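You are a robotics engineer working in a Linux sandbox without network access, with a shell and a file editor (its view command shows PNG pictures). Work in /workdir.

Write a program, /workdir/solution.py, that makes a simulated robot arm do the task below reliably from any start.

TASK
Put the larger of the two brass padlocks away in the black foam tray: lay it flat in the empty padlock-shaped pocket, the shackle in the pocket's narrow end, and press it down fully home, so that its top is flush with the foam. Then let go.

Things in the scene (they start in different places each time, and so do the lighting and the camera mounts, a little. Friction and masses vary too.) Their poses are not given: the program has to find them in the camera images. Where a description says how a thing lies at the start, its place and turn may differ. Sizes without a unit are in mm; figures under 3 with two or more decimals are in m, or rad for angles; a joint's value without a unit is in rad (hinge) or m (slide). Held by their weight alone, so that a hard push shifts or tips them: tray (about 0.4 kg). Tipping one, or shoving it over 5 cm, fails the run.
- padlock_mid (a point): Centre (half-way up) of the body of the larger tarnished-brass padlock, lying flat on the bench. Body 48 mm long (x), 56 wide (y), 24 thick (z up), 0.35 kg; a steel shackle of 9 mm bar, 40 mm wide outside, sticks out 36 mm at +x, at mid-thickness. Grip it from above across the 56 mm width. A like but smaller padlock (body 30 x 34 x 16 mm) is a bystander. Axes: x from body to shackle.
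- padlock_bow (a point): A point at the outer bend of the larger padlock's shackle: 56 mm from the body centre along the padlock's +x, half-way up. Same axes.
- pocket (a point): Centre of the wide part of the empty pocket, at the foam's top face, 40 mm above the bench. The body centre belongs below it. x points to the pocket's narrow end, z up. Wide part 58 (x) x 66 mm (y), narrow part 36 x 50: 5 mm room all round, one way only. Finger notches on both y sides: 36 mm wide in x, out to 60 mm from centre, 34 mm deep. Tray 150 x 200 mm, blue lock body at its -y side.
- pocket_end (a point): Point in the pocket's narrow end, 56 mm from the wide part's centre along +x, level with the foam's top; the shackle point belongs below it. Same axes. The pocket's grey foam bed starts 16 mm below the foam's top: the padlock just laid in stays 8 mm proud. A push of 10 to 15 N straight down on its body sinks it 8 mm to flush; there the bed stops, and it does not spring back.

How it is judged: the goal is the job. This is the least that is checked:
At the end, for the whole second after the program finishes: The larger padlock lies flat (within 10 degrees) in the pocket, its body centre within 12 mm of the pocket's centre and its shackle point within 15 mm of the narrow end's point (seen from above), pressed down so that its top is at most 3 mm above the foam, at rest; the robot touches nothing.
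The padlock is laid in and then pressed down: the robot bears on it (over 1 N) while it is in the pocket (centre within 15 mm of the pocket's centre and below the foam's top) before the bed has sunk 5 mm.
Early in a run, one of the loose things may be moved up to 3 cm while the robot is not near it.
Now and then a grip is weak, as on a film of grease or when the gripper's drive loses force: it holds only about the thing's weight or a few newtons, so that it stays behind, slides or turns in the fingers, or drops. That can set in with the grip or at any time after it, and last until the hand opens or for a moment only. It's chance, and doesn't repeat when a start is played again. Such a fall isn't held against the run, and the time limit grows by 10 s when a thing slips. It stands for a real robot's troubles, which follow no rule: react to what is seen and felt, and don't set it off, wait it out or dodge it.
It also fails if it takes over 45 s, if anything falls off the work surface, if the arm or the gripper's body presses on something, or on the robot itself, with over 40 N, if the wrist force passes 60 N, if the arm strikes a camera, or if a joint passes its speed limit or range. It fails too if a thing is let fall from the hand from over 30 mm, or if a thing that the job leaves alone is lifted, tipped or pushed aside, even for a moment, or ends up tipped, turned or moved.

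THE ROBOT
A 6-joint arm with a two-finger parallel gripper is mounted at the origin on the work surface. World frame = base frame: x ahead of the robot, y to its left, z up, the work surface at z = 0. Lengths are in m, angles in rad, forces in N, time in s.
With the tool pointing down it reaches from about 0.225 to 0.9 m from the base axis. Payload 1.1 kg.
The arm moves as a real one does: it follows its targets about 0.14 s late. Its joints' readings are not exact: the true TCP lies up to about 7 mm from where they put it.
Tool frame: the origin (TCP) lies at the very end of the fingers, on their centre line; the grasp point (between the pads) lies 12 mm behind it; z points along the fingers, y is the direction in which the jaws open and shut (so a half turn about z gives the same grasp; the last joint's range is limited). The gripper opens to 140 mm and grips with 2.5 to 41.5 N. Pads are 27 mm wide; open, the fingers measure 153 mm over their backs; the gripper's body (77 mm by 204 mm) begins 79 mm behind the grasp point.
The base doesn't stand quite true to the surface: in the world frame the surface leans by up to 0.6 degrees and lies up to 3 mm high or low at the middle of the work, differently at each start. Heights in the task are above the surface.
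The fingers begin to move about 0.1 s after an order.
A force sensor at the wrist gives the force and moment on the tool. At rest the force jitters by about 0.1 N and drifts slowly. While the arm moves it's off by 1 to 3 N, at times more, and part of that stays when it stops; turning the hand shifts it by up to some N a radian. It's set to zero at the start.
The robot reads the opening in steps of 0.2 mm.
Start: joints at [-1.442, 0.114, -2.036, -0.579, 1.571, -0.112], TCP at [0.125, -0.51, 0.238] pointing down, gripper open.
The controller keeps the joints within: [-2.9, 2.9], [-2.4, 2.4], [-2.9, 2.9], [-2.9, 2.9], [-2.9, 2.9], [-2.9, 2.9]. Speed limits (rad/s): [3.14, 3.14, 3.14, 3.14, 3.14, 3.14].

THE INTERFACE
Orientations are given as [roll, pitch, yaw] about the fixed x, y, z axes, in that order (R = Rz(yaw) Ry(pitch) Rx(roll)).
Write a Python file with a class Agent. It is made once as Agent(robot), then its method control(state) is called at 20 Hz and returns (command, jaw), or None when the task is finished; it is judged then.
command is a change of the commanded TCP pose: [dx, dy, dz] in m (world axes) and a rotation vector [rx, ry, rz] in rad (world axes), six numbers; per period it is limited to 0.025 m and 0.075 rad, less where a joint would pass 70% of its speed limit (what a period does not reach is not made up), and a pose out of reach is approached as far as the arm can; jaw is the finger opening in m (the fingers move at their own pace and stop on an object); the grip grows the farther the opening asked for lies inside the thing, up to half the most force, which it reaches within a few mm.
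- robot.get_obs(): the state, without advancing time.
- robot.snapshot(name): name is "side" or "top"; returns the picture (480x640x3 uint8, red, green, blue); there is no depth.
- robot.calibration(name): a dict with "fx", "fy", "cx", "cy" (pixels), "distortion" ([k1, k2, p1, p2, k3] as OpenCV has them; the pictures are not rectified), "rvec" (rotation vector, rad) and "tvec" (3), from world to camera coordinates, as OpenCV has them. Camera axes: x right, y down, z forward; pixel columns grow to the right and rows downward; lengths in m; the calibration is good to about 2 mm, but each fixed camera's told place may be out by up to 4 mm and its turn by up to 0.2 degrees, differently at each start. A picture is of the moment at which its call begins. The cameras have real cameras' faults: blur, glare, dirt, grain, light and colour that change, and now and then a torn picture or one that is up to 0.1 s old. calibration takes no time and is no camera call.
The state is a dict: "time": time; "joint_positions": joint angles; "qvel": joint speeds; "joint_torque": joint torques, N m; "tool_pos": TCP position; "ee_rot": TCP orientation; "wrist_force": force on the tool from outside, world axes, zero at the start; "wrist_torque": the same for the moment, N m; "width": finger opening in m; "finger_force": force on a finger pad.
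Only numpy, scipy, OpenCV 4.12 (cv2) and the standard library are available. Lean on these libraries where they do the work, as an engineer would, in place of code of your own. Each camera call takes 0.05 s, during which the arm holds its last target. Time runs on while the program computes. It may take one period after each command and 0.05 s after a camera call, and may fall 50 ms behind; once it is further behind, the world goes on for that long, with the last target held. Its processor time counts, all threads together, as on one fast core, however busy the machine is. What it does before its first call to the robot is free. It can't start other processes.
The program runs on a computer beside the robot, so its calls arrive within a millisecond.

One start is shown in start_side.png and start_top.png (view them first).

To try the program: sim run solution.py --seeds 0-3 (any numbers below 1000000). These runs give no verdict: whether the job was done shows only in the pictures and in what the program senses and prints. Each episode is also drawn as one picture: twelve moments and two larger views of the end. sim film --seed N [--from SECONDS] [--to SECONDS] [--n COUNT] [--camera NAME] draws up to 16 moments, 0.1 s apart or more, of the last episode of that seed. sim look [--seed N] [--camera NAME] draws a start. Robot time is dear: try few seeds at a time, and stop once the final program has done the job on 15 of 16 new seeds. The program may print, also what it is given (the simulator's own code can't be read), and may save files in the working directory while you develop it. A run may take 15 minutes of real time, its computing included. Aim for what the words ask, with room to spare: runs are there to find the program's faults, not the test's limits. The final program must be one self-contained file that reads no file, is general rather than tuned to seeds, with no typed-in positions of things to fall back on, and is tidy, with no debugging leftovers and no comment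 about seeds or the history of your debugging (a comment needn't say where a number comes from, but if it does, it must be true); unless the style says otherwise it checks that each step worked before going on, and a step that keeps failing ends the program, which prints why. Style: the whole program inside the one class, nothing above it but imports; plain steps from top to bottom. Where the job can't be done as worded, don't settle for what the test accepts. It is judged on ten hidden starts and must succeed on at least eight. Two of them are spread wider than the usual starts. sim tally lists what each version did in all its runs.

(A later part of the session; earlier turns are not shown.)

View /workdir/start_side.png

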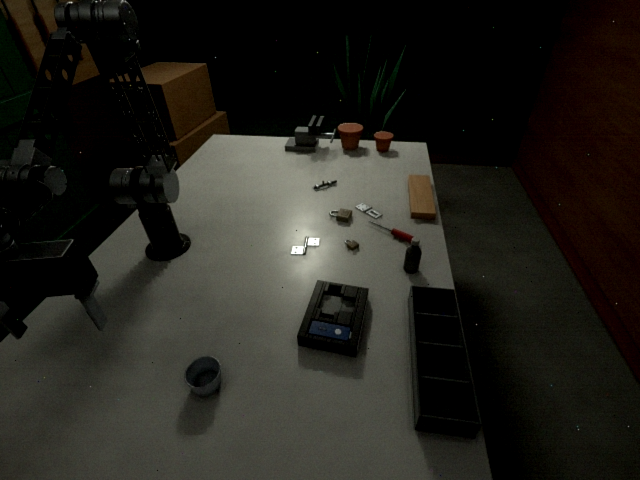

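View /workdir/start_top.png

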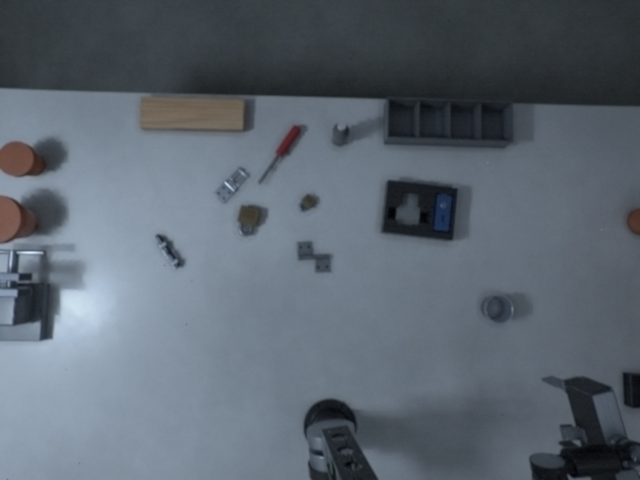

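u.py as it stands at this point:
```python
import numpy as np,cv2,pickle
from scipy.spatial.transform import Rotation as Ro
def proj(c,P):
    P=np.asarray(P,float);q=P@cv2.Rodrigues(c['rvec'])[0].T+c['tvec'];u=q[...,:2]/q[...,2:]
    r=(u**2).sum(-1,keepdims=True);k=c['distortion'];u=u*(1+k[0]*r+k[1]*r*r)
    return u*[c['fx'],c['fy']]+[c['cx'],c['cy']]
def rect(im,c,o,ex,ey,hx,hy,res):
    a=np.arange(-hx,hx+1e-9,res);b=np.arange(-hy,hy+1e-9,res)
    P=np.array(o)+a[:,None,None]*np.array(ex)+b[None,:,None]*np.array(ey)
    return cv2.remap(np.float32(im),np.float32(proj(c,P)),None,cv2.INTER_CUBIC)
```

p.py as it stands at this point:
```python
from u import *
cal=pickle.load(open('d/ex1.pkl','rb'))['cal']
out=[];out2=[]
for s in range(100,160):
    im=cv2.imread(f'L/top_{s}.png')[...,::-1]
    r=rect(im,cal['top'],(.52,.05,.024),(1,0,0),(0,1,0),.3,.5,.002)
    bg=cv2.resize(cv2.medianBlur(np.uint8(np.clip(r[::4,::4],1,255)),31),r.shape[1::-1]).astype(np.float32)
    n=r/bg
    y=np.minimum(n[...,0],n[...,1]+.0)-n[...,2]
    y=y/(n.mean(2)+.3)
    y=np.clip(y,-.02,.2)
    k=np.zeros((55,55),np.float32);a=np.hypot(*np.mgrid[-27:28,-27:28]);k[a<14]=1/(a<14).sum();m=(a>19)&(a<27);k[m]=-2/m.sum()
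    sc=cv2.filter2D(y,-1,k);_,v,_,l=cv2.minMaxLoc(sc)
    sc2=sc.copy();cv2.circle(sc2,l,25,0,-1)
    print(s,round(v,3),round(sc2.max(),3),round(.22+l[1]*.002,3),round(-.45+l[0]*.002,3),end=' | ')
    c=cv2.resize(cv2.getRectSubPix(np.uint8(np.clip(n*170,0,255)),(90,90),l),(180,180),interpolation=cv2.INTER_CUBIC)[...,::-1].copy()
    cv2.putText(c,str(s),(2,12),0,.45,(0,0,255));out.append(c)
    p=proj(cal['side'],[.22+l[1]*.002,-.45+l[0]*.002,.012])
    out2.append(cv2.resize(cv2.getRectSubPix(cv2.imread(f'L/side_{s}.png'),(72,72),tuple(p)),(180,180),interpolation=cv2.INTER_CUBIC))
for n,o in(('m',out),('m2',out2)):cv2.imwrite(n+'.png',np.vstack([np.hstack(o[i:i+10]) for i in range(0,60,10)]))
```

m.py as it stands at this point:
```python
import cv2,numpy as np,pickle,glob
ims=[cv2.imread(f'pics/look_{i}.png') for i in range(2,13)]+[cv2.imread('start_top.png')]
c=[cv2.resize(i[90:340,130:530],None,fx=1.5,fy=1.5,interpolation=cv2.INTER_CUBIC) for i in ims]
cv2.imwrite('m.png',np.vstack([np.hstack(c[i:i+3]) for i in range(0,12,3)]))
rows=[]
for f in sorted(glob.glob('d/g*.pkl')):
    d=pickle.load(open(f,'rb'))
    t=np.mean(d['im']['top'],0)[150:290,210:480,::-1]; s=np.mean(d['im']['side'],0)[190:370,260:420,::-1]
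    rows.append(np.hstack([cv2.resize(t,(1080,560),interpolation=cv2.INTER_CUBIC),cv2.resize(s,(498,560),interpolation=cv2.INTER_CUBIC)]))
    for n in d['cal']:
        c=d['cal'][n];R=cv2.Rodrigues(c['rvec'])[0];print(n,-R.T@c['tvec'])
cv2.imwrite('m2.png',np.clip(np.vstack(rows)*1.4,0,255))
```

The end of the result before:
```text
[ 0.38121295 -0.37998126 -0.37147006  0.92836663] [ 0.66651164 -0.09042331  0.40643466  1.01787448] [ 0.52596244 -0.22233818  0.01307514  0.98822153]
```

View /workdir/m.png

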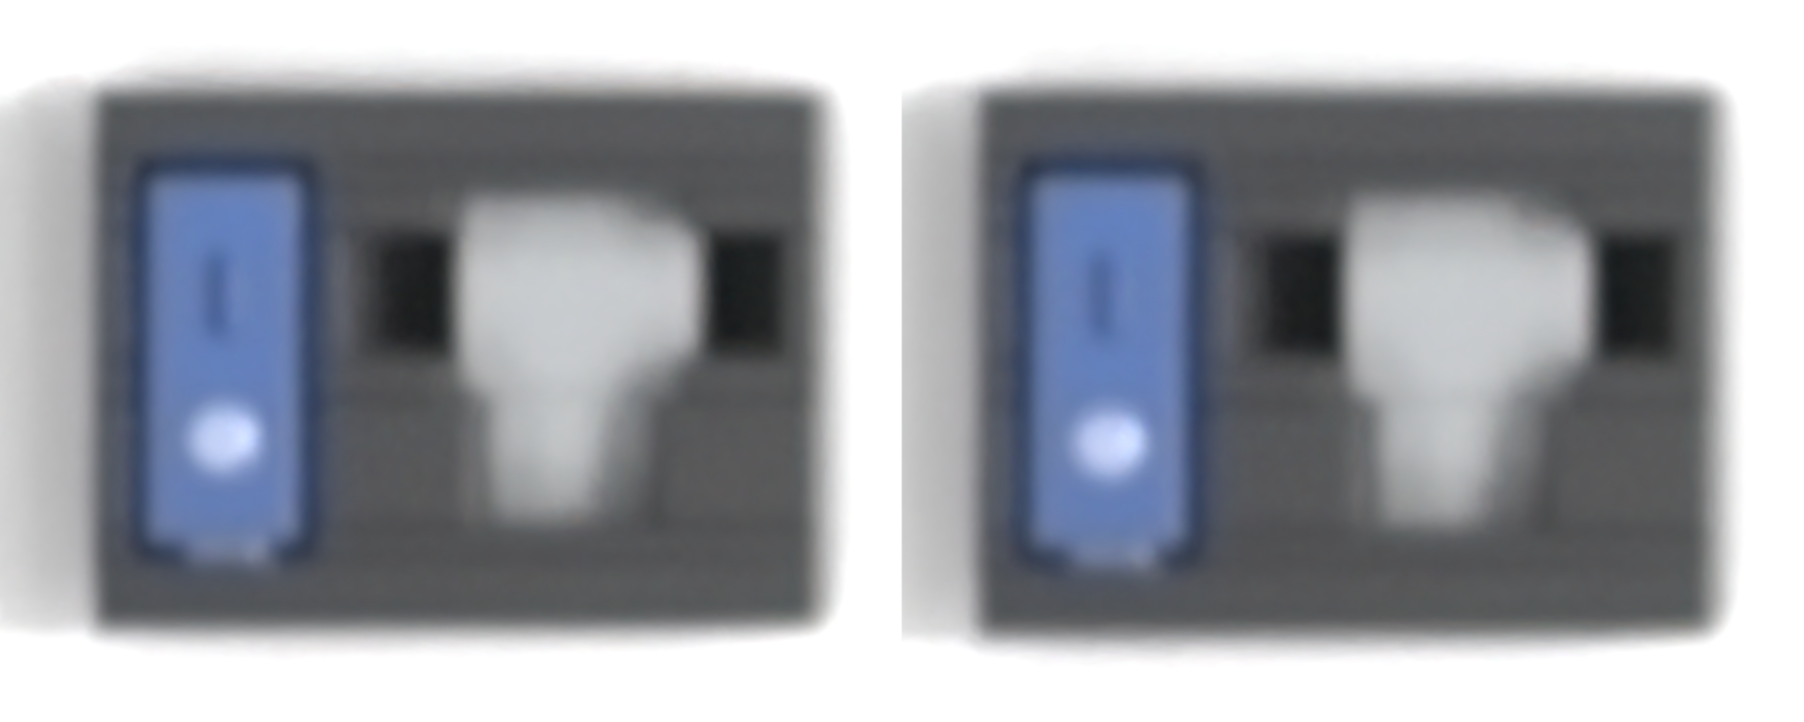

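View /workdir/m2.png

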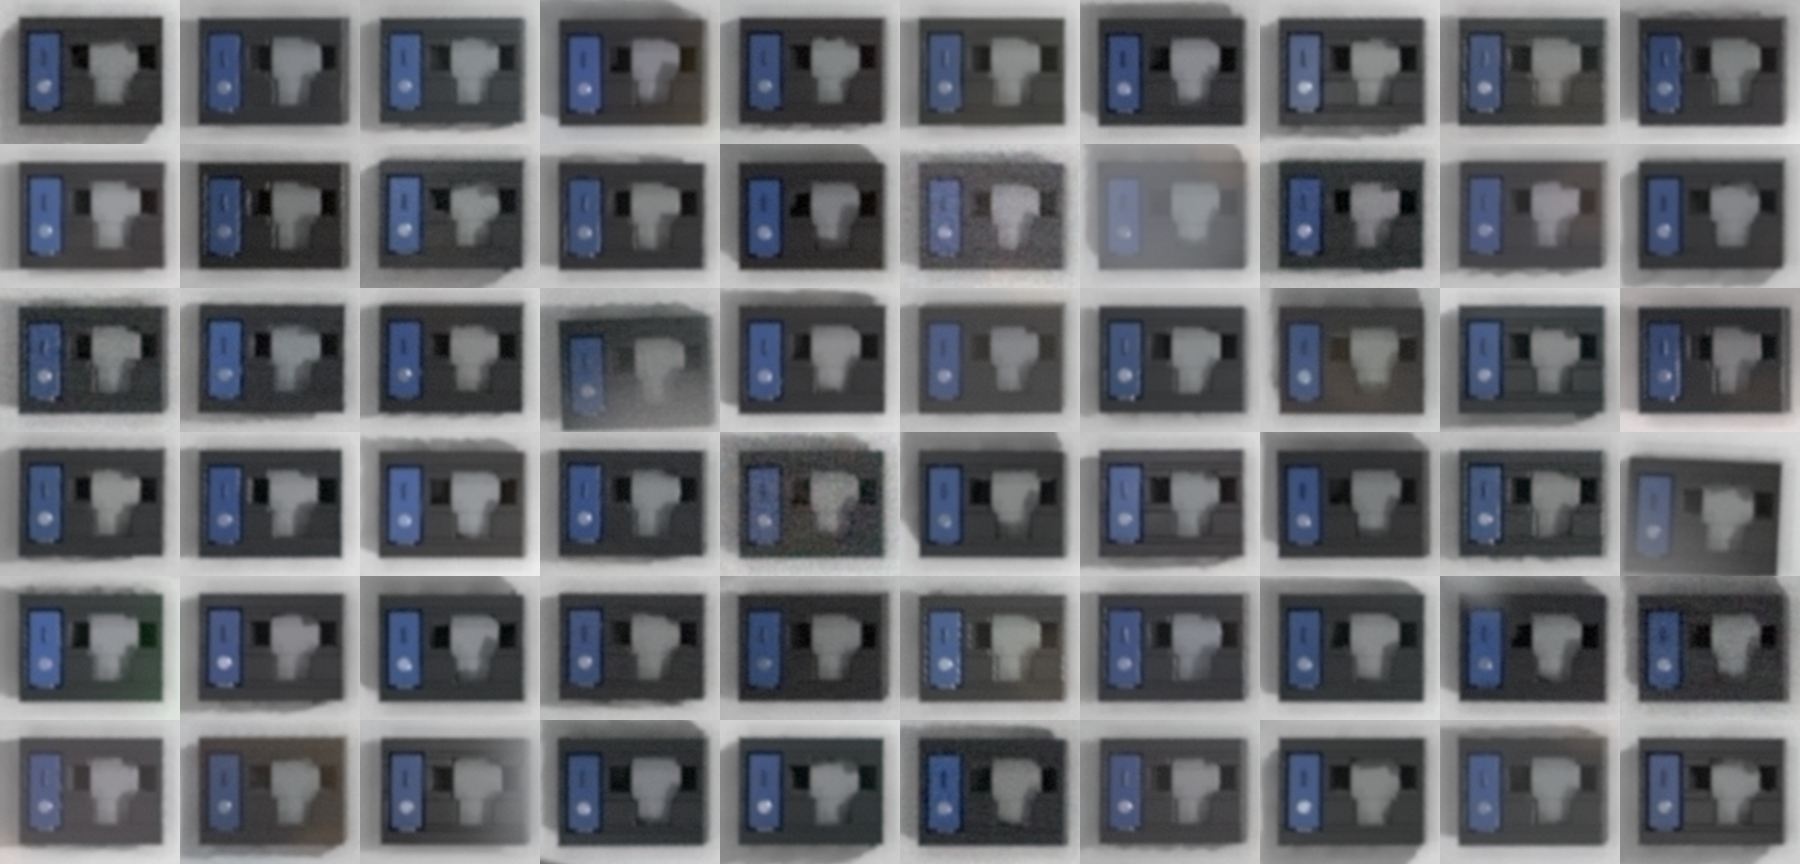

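```bash
cd /workdir; cat > vis.py <<'E'
import cv2
import numpy as np
from scipy.optimize import least_squares
from scipy.special import expit


class Agent:
    CELL = 0.002

    def setup(self, cal):
        self.cal = cal
        self.lens = -cv2.Rodrigues(cal["rvec"])[0].T @ cal["tvec"]

    @staticmethod
    def turn(angle):
        return np.array([[np.cos(angle), -np.sin(angle)], [np.sin(angle), np.cos(angle)]])

    @staticmethod
    def grid(half_x, half_y, cell):
        nx, ny = round(half_x / cell), round(half_y / cell)
        return np.moveaxis(np.mgrid[-nx:nx + 1, -ny:ny + 1], 0, -1) * cell

    def sample(self, picture, xy, z):
        """The picture's colours at the world points xy on the level plane at height z."""
        cal = self.cal
        seen = np.dstack([xy, np.full(xy.shape[:2], z)]) @ cv2.Rodrigues(cal["rvec"])[0].T + cal["tvec"]
        ray = seen[..., :2] / seen[..., 2:]
        r2 = (ray ** 2).sum(-1, keepdims=True)
        k1, k2, _, _, k3 = cal["distortion"]
        pixel = ray * (1 + r2 * (k1 + r2 * (k2 + r2 * k3))) * [cal["fx"], cal["fy"]] + [cal["cx"], cal["cy"]]
        return cv2.remap(picture, np.float32(pixel), None, cv2.INTER_CUBIC, borderMode=cv2.BORDER_REPLICATE)

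    @staticmethod
    def box(p, half_x, half_y, x=0.0, y=0.0):
        """A rectangle with edges as soft as the camera's blur."""
        return expit((half_x - abs(p[..., 0] - x)) / 0.0016) * expit((half_y - abs(p[..., 1] - y)) / 0.0016)

    @staticmethod
    def shackle(p, half_bar):
        off = np.hypot(np.maximum(p[..., 0] - 0.040, 0), p[..., 1]) - 0.0155
        return expit((half_bar - abs(off)) / 0.0016) * expit((p[..., 0] - 0.024) / 0.0016)

    def padlock_layers(self, at):
        top, middle = at(0), at(-0.012)
        body = self.box(top, 0.024, 0.028)
        sides = np.maximum(body, self.box(at(-0.024), 0.024, 0.028))
        return [self.shackle(middle, 0.009) * (1 - sides), self.shackle(middle, 0.003) * (1 - sides),
                sides - body, body, self.box(top, 0.014, 0.018)]

    def tray_layers(self, at):
        top = at(0)
        foam = self.box(top, 0.075, 0.100, 0.018, -0.032)
        return [np.maximum(foam, self.box(at(-0.040), 0.075, 0.100, 0.018, -0.032)), foam,
                self.box(top, 0.056, 0.026, 0.018, -0.095), self.box(top, 0.052, 0.022, 0.018, -0.095)]

    HD = [0.0215, 0.102, 0.087, 0.002, 0.006]
    def hand_layers(self, at):
        top = at(0); a, b, h, c, d = self.HD
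        lid = self.box(top, a, b)
        sides = np.maximum(lid, np.maximum(self.box(at(-h / 2), a, b), self.box(at(-h), a, b))) - lid
        ends = expit((abs(top[..., 1]) - b) / 0.0016)
        return [sides * ends, sides * (1 - ends), lid, self.box(top, a - c, b), self.box(top, a - c, b - d)]

    def fit(self, picture, layers, pose, z, half, keep=None, steps=12):
        xy = pose[:2] + self.grid(*half, self.CELL) @ self.turn(pose[2]).T
        slope = (xy - self.lens[:2]) / (z - self.lens[2])
        weight = np.ones(xy.shape[:2]) if keep is None else keep(xy)
        used = weight[1:, 1:] > 0

        def edges(a):
            return np.concatenate([(a[1:, 1:] - a[:-1, :-1])[used], (a[1:, :-1] - a[:-1, 1:])[used]])

        image = self.sample(picture, xy, z)
        grey = image.mean(2, keepdims=True)
        seen = edges(grey + 3 * (image - grey))

        def misfit(p):
            drawn = edges(np.dstack(layers(lambda dz: (xy + slope * dz - p[:2]) @ self.turn(p[2]))))
            colours = np.linalg.solve(drawn.T @ drawn + 1e-4 * np.eye(drawn.shape[1]), drawn.T @ seen)
            return (drawn @ colours - seen).ravel()

        found = least_squares(misfit, pose, x_scale=[0.001, 0.001, 0.02], method="lm", max_nfev=4 * steps, ftol=1e-4)
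        return found.x, 1 - 2 * found.cost / (seen ** 2).sum()

    def search(self, features, template, half, cell, turns):
        """Best match of the template, at any turn, in a stack of features: row, column, turn and score."""
        best = (0, 0, 0, -np.inf)
        points = self.grid(half, half, cell)
        for yaw in np.arange(turns) * 2 * np.pi / turns:
            score = sum(cv2.matchTemplate(f, np.float32(t), cv2.TM_CCOEFF_NORMED)
                        for f, t in zip(features, template(points @ self.turn(yaw)))) / len(features)
            _, peak, _, (col, row) = cv2.minMaxLoc(score)
            if peak > best[3]:
                best = (row + len(points) // 2, col + len(points) // 2, yaw, peak)
        return best

    def balance(self, im):
        im = np.float32(im)
        return im / np.median(self.sample(im, [0.5, 0] + self.grid(0.25, 0.45, 0.01), 0), axis=(0, 1))

    @staticmethod
    def band(a, fine, coarse):
        return cv2.GaussianBlur(a, (0, 0), fine) - cv2.GaussianBlur(a, (0, 0), coarse)

    def find_tray(self, picture):
        xy = [0.5, 0] + self.grid(0.34, 0.6, 0.004)
        image = self.sample(picture, xy, 0.04)
        blue = (image[..., 2] - image[..., :2].mean(2)) / (image.mean(2) + 0.3)
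        row, col = np.unravel_index(self.band(blue, 3, 8).argmax(), blue.shape)
        xy = xy[row, col] + self.grid(0.13, 0.13, 0.003)
        ...
E
cat > vis2.py <<'E'
from vis import *
class V(Agent):
    def find_tray(self, picture):
        xy = [0.5, 0] + self.grid(0.34, 0.6, 0.004)
        image = self.sample(picture, xy, 0.04)
        blue = (image[..., 2] - image[..., :2].mean(2)) / (image.mean(2) + 0.3)
        spot = xy.reshape(-1, 2)[self.band(blue, 3, 8).argmax()]
        xy = spot + self.grid(0.188, 0.188, 0.004)
        image = self.sample(picture, xy, 0.04)
        features = [self.band(f, 0.7, 4) for f in (image.mean(2), image[..., 2] - image[..., :2].mean(2))]
        def template(p):
            return [self.band(t, 0.7, 4) for t in (-self.box(p, 0.075, 0.103, 0, 0.066), self.box(p, 0.052, 0.022))]
        row, col, yaw, score = self.search(features, template, 0.168, 0.004, 72)
        pose = np.r_[xy[row, col] + self.turn(yaw) @ [-0.018, 0.095], yaw]
        return *self.fit(picture, self.tray_layers, pose, 0.04, (0.11, 0.15)), score, pose

    def find_padlock(self, picture, z=0.024):
        def yellow(image):
            return (image[..., :2].min(2) - image[..., 2]) / (image.mean(2) + 0.3)
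        xy = [0.5, 0] + self.grid(0.3, 0.56, 0.004)
        blobs = self.band(yellow(self.sample(picture, xy, z)), 4, 8)
        res = []
        for _ in range(4):
            _, _, _, (col, row) = cv2.minMaxLoc(blobs)
            cv2.circle(blobs, (col, row), 14, -1, -1)
            near = xy[row, col] + self.grid(0.078, 0.078, 0.002)
            image = self.sample(picture, near, z)
            features = [self.band(yellow(image), 1, 8), self.band(image.mean(2), 1, 3)]
            def template(p):
                body = self.box(p, 0.024, 0.028)
                return [self.band(body, 1, 8), self.band(self.shackle(p, 0.003) - 0.6 * self.shackle(p, 0.011) - 0.5*body, 1, 3)]
            row, col, yaw, score = self.search(features, template, 0.066, 0.002, 36)
            res.append((score, np.r_[near[row, col], yaw]))
        res.sort(key=lambda r: -r[0])
        score, pose = res[0]
        fits=[self.fit(picture, self.padlock_layers, pose+[0,0,k*np.pi/2], z, (0.07, 0.07)) for k in range(4)]
        return fits, [r[0] for r in res], pose
E
cat > tv.py <<'E'
from u import *
from vis2 import V
import time
cv2.setNumThreads(1)
a=V();a.setup(pickle.load(open('d/ex1.pkl','rb'))['cal']['top'])
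fs=[f'L/top_{s}.png' for s in range(100,160)]+[f'pics/look_{i}.png' for i in range(2,11)]
ims=[cv2.imread(f)[...,::-1] for f in fs]+[pickle.load(open('d/g1799216670447948305.pkl','rb'))['im']['top'][0]]
o1=[];o2=[]
for i,im in enumerate(ims):
    p=a.balance(im);t0=time.time()
    tp,q,sc,p0=a.find_tray(p);t1=time.time()
    fits,scs,pp=a.find_padlock(p);t2=time.time()
    print(i,'tray %.2f %.2f'%(q,sc),np.round((tp-p0)*[1e3,1e3,57],1),'lock',np.round(scs[:2],2),np.round([f[1] for f in fits],2),np.round((fits[0][0]-pp)*[1e3,1e3,57],1),'%.2f %.2f'%(t1-t0,t2-t1))
    o1.append(a.sample(p,tp[:2]+(a.grid(.09,.112,.00125)+[.018,-.032])@a.turn(tp[2]).T,.04))
    lp=fits[0][0];o2.append(a.sample(p,lp[:2]+a.grid(.072,.072,.0008)@a.turn(lp[2]).T,.024))
for n,o in(('m',o1),('m2',o2)):
    o=[np.uint8(np.clip(x*190,0,255))[...,::-1].copy() for x in o]
    o[-2]=np.uint8(np.median(o,0))
    if n=='m2':
        for x in o:
            for dx in(-35,35):
                for dy in(-30,30):cv2.circle(x,(90+dx,90+dy),1,(0,0,255),-1)
    cv2.imwrite(n+'.png',np.vstack([np.hstack(o[i:i+10]) for i in range(0,70,10)]))
E
OMP_NUM_THREADS=1 python3 tv.py
```

View /workdir/m.png

View /workdir/m2.png

```text
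0 tray 0.53 0.62 [4.8 1.1 3.7] lock [0.56 0.32] [0.23 0.1  0.15 0.11] [-0.6  0.2  0.2] 0.49 0.58
1 tray 0.57 0.67 [ 2.7 -0.4  3.9] lock [0.61 0.31] [0.26 0.13 0.17 0.1 ] [ 1.2  4.7 -4. ] 0.47 1.01
2 tray 0.59 0.54 [ 2.7 -2.8  5.7] lock [0.69 0.21] [0.44 0.23 0.3  0.23] [0.6 2.3 0.7] 0.46 0.79
3 tray 0.55 0.69 [ 1.5 -1.5  3.5] lock [0.45 0.41] [0.24 0.13 0.19 0.15] [ 2.5  1.  11.2] 0.36 1.16
4 tray 0.60 0.60 [ 6.6 -2.4  2.1] lock [0.62 0.31] [0.33 0.14 0.24 0.13] [0.2 3.4 5.5] 0.45 0.82
5 tray 0.58 0.60 [6.3 1.2 2.5] lock [0.61 0.37] [0.43 0.28 0.29 0.27] [-1.7 -0.2  2.8] 0.48 0.75
6 tray 0.51 0.61 [ 4.  -1.5  3.4] lock [0.56 0.3 ] [0.31 0.19 0.23 0.19] [1.3 1.  2.4] 0.46 0.86
7 tray 0.50 0.59 [ 2.  -3.1  5.3] lock [0.69 0.31] [0.44 0.3  0.34 0.3 ] [ 1.4  2.1 -0.5] 0.49 0.74
8 tray 0.60 0.65 [1.2 0.3 4.9] lock [0.58 0.31] [0.3  0.17 0.24 0.17] [-1.3 -4.8 10.2] 0.44 0.85
9 tray 0.60 0.64 [2.8 0.3 4.6] lock [0.62 0.34] [0.32 0.11 0.19 0.08] [ 1.1  0.6 -1.6] 0.39 0.55
10 tray 0.62 0.67 [ 1.  -2.6  4.6] lock [0.68 0.35] [0.38 0.13 0.17 0.11] [ 0.2  1.  -0.5] 0.37 0.75
11 tray 0.43 0.61 [6.  1.7 3. ] lock [0.5  0.32] [0.23 0.16 0.17 0.14] [-1.3 -1.3 -3.6] 0.37 0.62
12 tray 0.54 0.64 [ 1.7 -2.4  4.8] lock [0.67 0.33] [0.31 0.18 0.19 0.13] [ 3.   1.1 -1.3] 0.42 0.50
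13 tray 0.57 0.68 [6.4 0.8 0.9] lock [0.66 0.32] [0.33 0.17 0.18 0.1 ] [3.4 1.1 2. ] 0.34 0.45
14 tray 0.52 0.66 [-1.7 -3.   4.9] lock [0.62 0.36] [0.25 0.16 0.2  0.15] [2.8 3.3 2.1] 0.28 0.50
15 tray 0.43 0.65 [ 5.7 -1.3  1.3] lock [0.67 0.29] [0.31 0.1  0.15 0.13] [-1.1 -1.3  1.6] 0.37 0.54
16 tray 0.48 0.61 [4.5 1.1 2.5] lock [0.61 0.32] [0.28 0.14 0.19 0.14] [-0.9  0.9  1.8] 0.33 0.50
17 tray 0.57 0.66 [ 0.4 -0.1  5.1] lock [0.68 0.3 ] [0.43 0.1  0.14 0.09] [-0.5  6.8  6.9] 0.35 0.60
18 tray 0.60 0.62 [-0.7 -1.2  6.8] lock [0.55 0.25] [0.22 0.12 0.36 0.15] [ 0.4 -2.5 -3.3] 0.39 0.95
19 tray 0.63 0.71 [5.8 1.2 0.7] lock [0.67 0.33] [0.36 0.18 0.24 0.18] [-1.5  0.9  3.7] 0.31 0.53
20 tray 0.57 0.66 [ 3.1 -2.7  3.3] lock [0.64 0.35] [0.34 0.17 0.26 0.16] [0.3 1.4 4.1] 0.41 0.58
21 tray 0.61 0.63 [0.1 0.5 5.2] lock [0.6  0.34] [0.23 0.09 0.19 0.19] [-3.9  1.9 -8.5] 0.34 0.60
22 tray 0.61 0.72 [3.5 1.1 2.9] lock [0.57 0.22] [0.41 0.21 0.19 0.16] [ 3.  -5.1  8.5] 0.32 0.62
23 tray 0.25 0.55 [-6.1  0.4  1.6] lock [0.63 0.29] [0.32 0.1  0.19 0.11] [-1.   3.2 -2.2] 0.51 0.54
24 tray 0.49 0.59 [ 5.8 -0.9  2.8] lock [0.64 0.24] [0.39 0.23 0.33 0.23] [-0.5 -0.2  2. ] 0.35 0.47
25 tray 0.67 0.76 [ 5.2 -1.7  0.3] lock [0.66 0.36] [0.33 0.18 0.26 0.18] [ 0.5 -1.5 -1.1] 0.29 0.65
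26 tray 0.62 0.68 [ 4.  -0.2  2.7] lock [0.63 0.33] [0.36 0.18 0.26 0.18] [ 0.7  2.3 -3.8] 0.45 0.78
27 tray 0.52 0.70 [5.4 1.5 0.6] lock [0.75 0.25] [0.46 0.24 0.32 0.24] [ 1.3  0.1 -0.8] 0.42 0.68
28 tray 0.51 0.56 [ 0.6 -3.   6.7] lock [0.61 0.27] [0.39 0.26 0.35 0.26] [-2.   1.3  3.7] 0.55 0.82
29 tray 0.63 0.65 [ 5.2 -2.1  2.2] lock [0.49 0.2 ] [0.13 0.08 0.11 0.08] [ 0.8 -0.4  0.4] 0.43 0.76
30 tray 0.60 0.55 [ 4.5 -2.5  5.2] lock [0.71 0.32] [0.46 0.09 0.15 0.09] [0.9 2.7 3.4] 0.38 0.54
31 tray 0.53 0.72 [3.8 1.5 1.6] lock [0.56 0.31] [0.31 0.17 0.24 0.17] [ 1.3 -0.6  2.4] 0.35 0.68
32 tray 0.50 0.68 [-0.8 -0.5  5.1] lock [0.58 0.34] [0.47 0.18 0.28 0.18] [ -1.3 -14.9 -11.7] 0.39 0.87
33 tray 0.61 0.52 [3.3 0.4 5.9] lock [0.57 0.29] [0.21 0.1  0.16 0.1 ] [1.5 1.  5.9] 0.38 0.59
34 tray 0.46 0.59 [ 3.7 -1.2  4.2] lock [0.63 0.31] [0.31 0.15 0.2  0.11] [ 0.9 -1.6  2.8] 0.37 0.57
35 tray 0.56 0.69 [ 1.7 -1.5  3.4] lock [0.66 0.28] [0.41 0.32 0.34 0.32] [-4.3 -1.3  2.2] 0.41 1.15
36 tray 0.59 0.50 [ 5.  -0.7  5.3] lock [0.61 0.31] [0.28 0.21 0.35 0.2 ] [ 0.2 -0.7 -0.4] 0.54 1.05
37 tray 0.49 0.68 [2.3 0.3 2.6] lock [0.62 0.31] [0.33 0.16 0.21 0.16] [-0.6 -0.9  9.9] 0.38 0.60
38 tray 0.55 0.72 [5.5 0.5 0.2] lock [0.55 0.31] [0.21 0.11 0.15 0.11] [ 1.   0.4 -1.1] 0.28 0.68
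39 tray 0.56 0.65 [6.3 0.8 1.5] lock [0.6  0.31] [0.26 0.19 0.25 0.19] [0.4 3.4 4.2] 0.37 0.56
40 tray 0.46 0.71 [3.7 0.  1.9] lock [0.64 0.3 ] [0.29 0.12 0.2  0.12] [4.4 3.9 5.2] 0.45 0.56
41 tray 0.57 0.65 [ 0.3 -1.6  5.2] lock [0.6 0.3] [0.25 0.15 0.21 0.21] [ 0.1 -0.4  1.4] 0.32 0.46
42 tray 0.55 0.68 [4.5 1.3 1.2] lock [0.58 0.34] [0.23 0.13 0.18 0.13] [3.  2.8 3.5] 0.32 0.52
43 tray 0.60 0.64 [ 3.3 -2.1  3.4] lock [0.68 0.3 ] [0.4  0.1  0.18 0.12] [0.2 0.1 3.3] 0.30 0.57
44 tray 0.55 0.67 [ 2.7 -2.2  3.8] lock [0.6  0.22] [0.45 0.22 0.29 0.23] [ -2.   -1.1 -13.9] 0.42 0.70
45 tray 0.58 0.63 [ 3.8 -1.6  3.7] lock [0.69 0.34] [0.4  0.12 0.14 0.14] [ 0.4 -1.1 -1.2] 0.32 0.63
46 tray 0.57 0.58 [ 4.6 -2.5  4.3] lock [0.55 0.23] [0.21 0.14 0.22 0.18] [ 0.3  0.1 -2.2] 0.41 0.66
47 tray 0.48 0.67 [0.1 0.1 4.1] lock [0.59 0.23] [0.25 0.13 0.15 0.13] [ 0.6 -1.7  3. ] 0.35 0.51
48 tray 0.49 0.75 [ 1.2  1.4 -2.1] lock [0.65 0.22] [0.25 0.16 0.18 0.12] [ 2.9 -1.3 -1.6] 0.28 0.52
49 tray 0.45 0.60 [ 3.2 -1.9  3.1] lock [0.63 0.29] [0.34 0.08 0.16 0.12] [-3.2 -1.3  4.3] 0.31 0.46
50 tray 0.54 0.61 [ 6.1 -1.3  3.5] lock [0.62 0.24] [0.35 0.11 0.18 0.14] [ 0.8 -1.4  4.8] 0.43 0.45
51 tray 0.50 0.72 [ 2.9  2.  -1.3] lock [0.56 0.38] [0.34 0.22 0.28 0.22] [  3.5   0.4 -11.1] 0.25 0.71
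52 tray 0.58 0.65 [6.  0.7 1.3] lock [0.69 0.32] [0.49 0.32 0.42 0.32] [ 2.8  0.1 -3.4] 0.39 0.61
53 tray 0.46 0.53 [ 1.7 -3.7  6.2] lock [0.6  0.24] [0.35 0.19 0.27 0.18] [-0.  -1.1 -1.6] 0.44 0.61
54 tray 0.58 0.62 [ 1.5 -1.1  5.4] lock [0.58 0.33] [0.27 0.14 0.18 0.14] [ 1.2  2.3 -2.2] 0.40 1.06
55 tray 0.51 0.68 [ 2.9 -2.1  1.8] lock [0.55 0.29] [0.31 0.16 0.2  0.16] [ 1.1 -2.7 -0.2] 0.39 0.61
56 tray 0.56 0.70 [-0.5 -1.3  4.9] lock [0.69 0.22] [0.42 0.08 0.17 0.09] [-4.   2.7  2.2] 0.49 0.61
57 tray 0.59 0.67 [ 2.9 -2.6  3.1] lock [0.64 0.31] [0.35 0.26 0.3  0.22] [1.  0.1 3.9] 0.32 0.48
58 tray 0.53 0.70 [-0.2  0.4  4.2] lock [0.56 0.24] [0.28 0.16 0.38 0.15] [-1.   0.  -0.7] 0.35 0.59
59 tray 0.60 0.63 [ 6.2 -0.3  1.5] lock [0.54 0.33] [0.29 0.21 0.22 0.21] [-1.7 -0.4 -5.2] 0.44 0.77
60 tray 0.52 0.65 [3.1 1.2 3.4] lock [0.49 0.21] [0.18 0.09 0.12 0.08] [ 0.  -1.7  0.6] 0.41 0.74
61 tray 0.56 0.70 [ 2.1 -2.2  3.2] lock [0.64 0.33] [0.33 0.11 0.16 0.17] [-0.3  0.  -1.7] 0.38 0.69
62 tray 0.43 0.61 [ 5.6 -1.6  1.7] lock [0.52 0.22] [0.37 0.14 0.25 0.14] [-3.6 -6.9 -9. ] 0.49 0.79
63 tray 0.53 0.61 [ 2.4 -1.3  4.2] lock [0.66 0.29] [0.36 0.21 0.29 0.21] [ 0.8  2.1 -2. ] 0.47 0.89
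64 tray 0.59 0.70 [3.8 1.  2.1] lock [0.58 0.31] [0.25 0.14 0.33 0.13] [ 0.4 -0.3 -2.3] 0.49 0.73
65 tray 0.45 0.67 [ 4.1 -0.6  3. ] lock [0.58 0.32] [0.23 0.11 0.18 0.11] [-1.9  0.  -2.9] 0.40 0.63
66 tray 0.55 0.65 [ 3.1 -1.9  2.6] lock [0.55 0.28] [0.19 0.06 0.12 0.06] [ 2.   6.9 -6.1] 0.34 0.68
67 tray 0.64 0.69 [4.2 0.4 1.9] lock [0.55 0.31] [0.21 0.12 0.16 0.11] [ 0.7 -0.9 -4. ] 0.36 0.63
68 tray 0.62 0.71 [ 0.7 -1.4  4.5] lock [0.55 0.33] [0.22 0.19 0.15 0.13] [1.1 1.  2.4] 0.47 0.86
69 tray 0.62 0.72 [ 1.3 -0.3  3.1] lock [0.2 0.2] [0.06 0.06 0.08 0.09] [-0.5 -1.8 -2. ] 0.36 1.10
```

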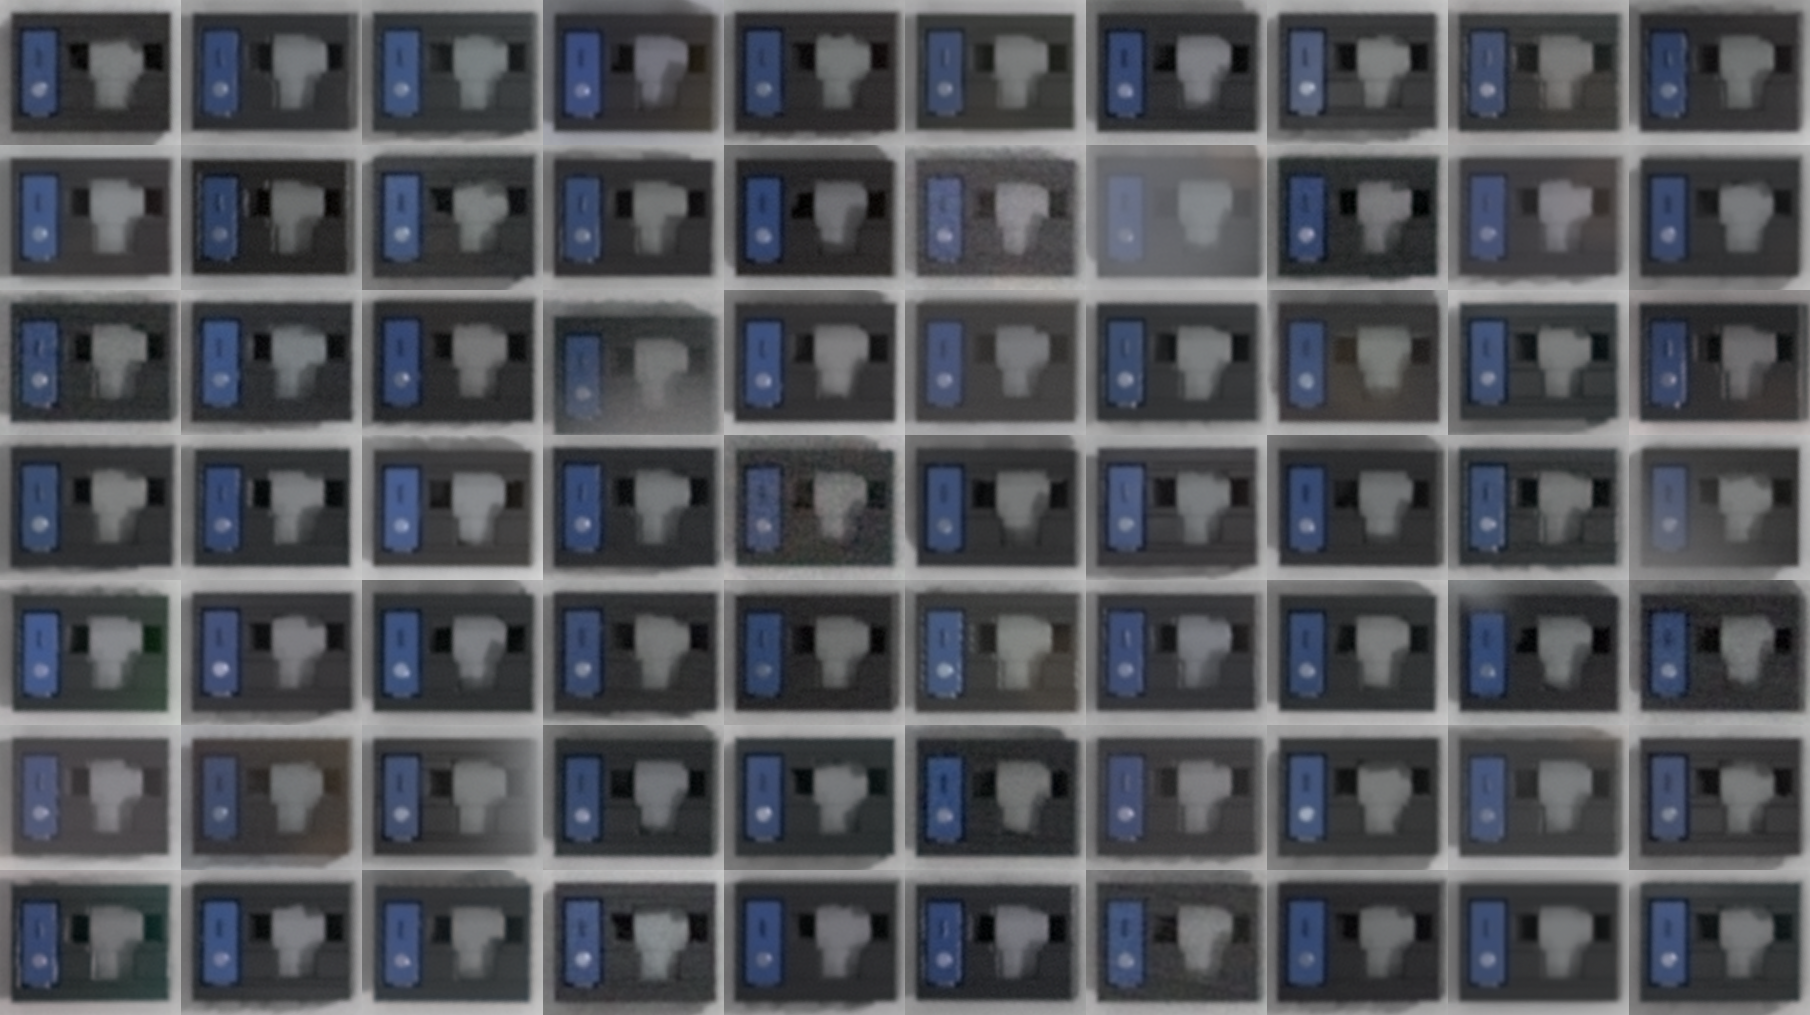

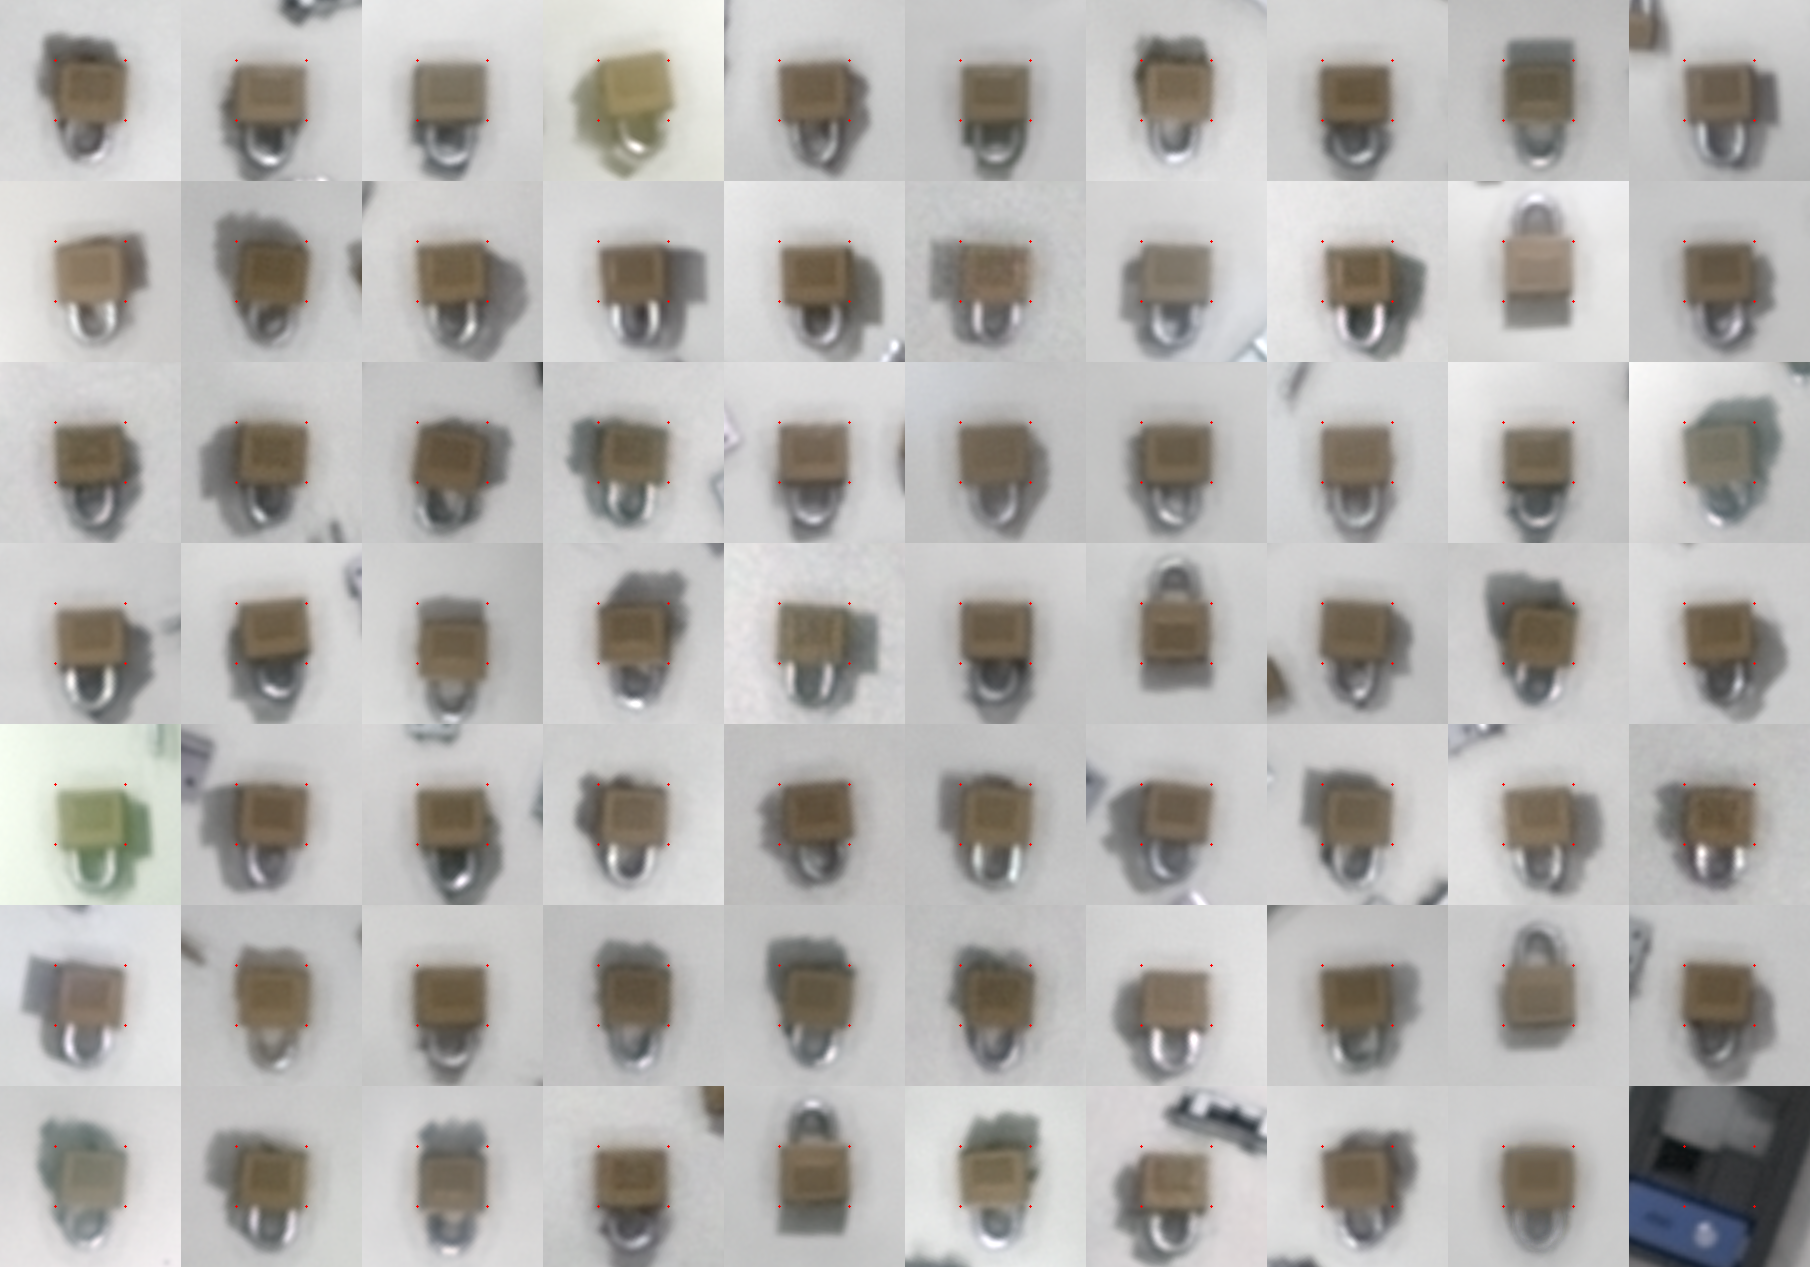

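```bash
cd /workdir; (for s in $(seq 160 299); do f=$(sim look --seed $s --camera top | sed 's/picture: //'); mv $f L/top_$s.png; done); cat > q.py <<'E'
from u import *
from vis2 import V
a=V();a.setup(pickle.load(open('d/ex1.pkl','rb'))['cal']['top'])
ims=[np.mean(pickle.load(open('d/g1799216670447948305.pkl','rb'))['im']['top'],0)]+[cv2.imread(f'L/top_{s}.png')[...,::-1] for s in(103,129)]
o=[]
for im in ims:
    p=a.balance(im);r=a.sample(p,[.5,0]+a.grid(.3,.56,.002),.024)
    y=(r[...,:2].min(2)-r[...,2])/(r.mean(2)+.3)
    y2=(r[...,0]-r[...,2])
    o.append(np.hstack([r[...,::-1]*170,np.dstack([128+y*900]*3),np.dstack([128+y2*900]*3)]))
cv2.imwrite('m.png',np.uint8(np.clip(np.vstack(o),0,255)))
E
python3 q.py
```

View /workdir/m.png

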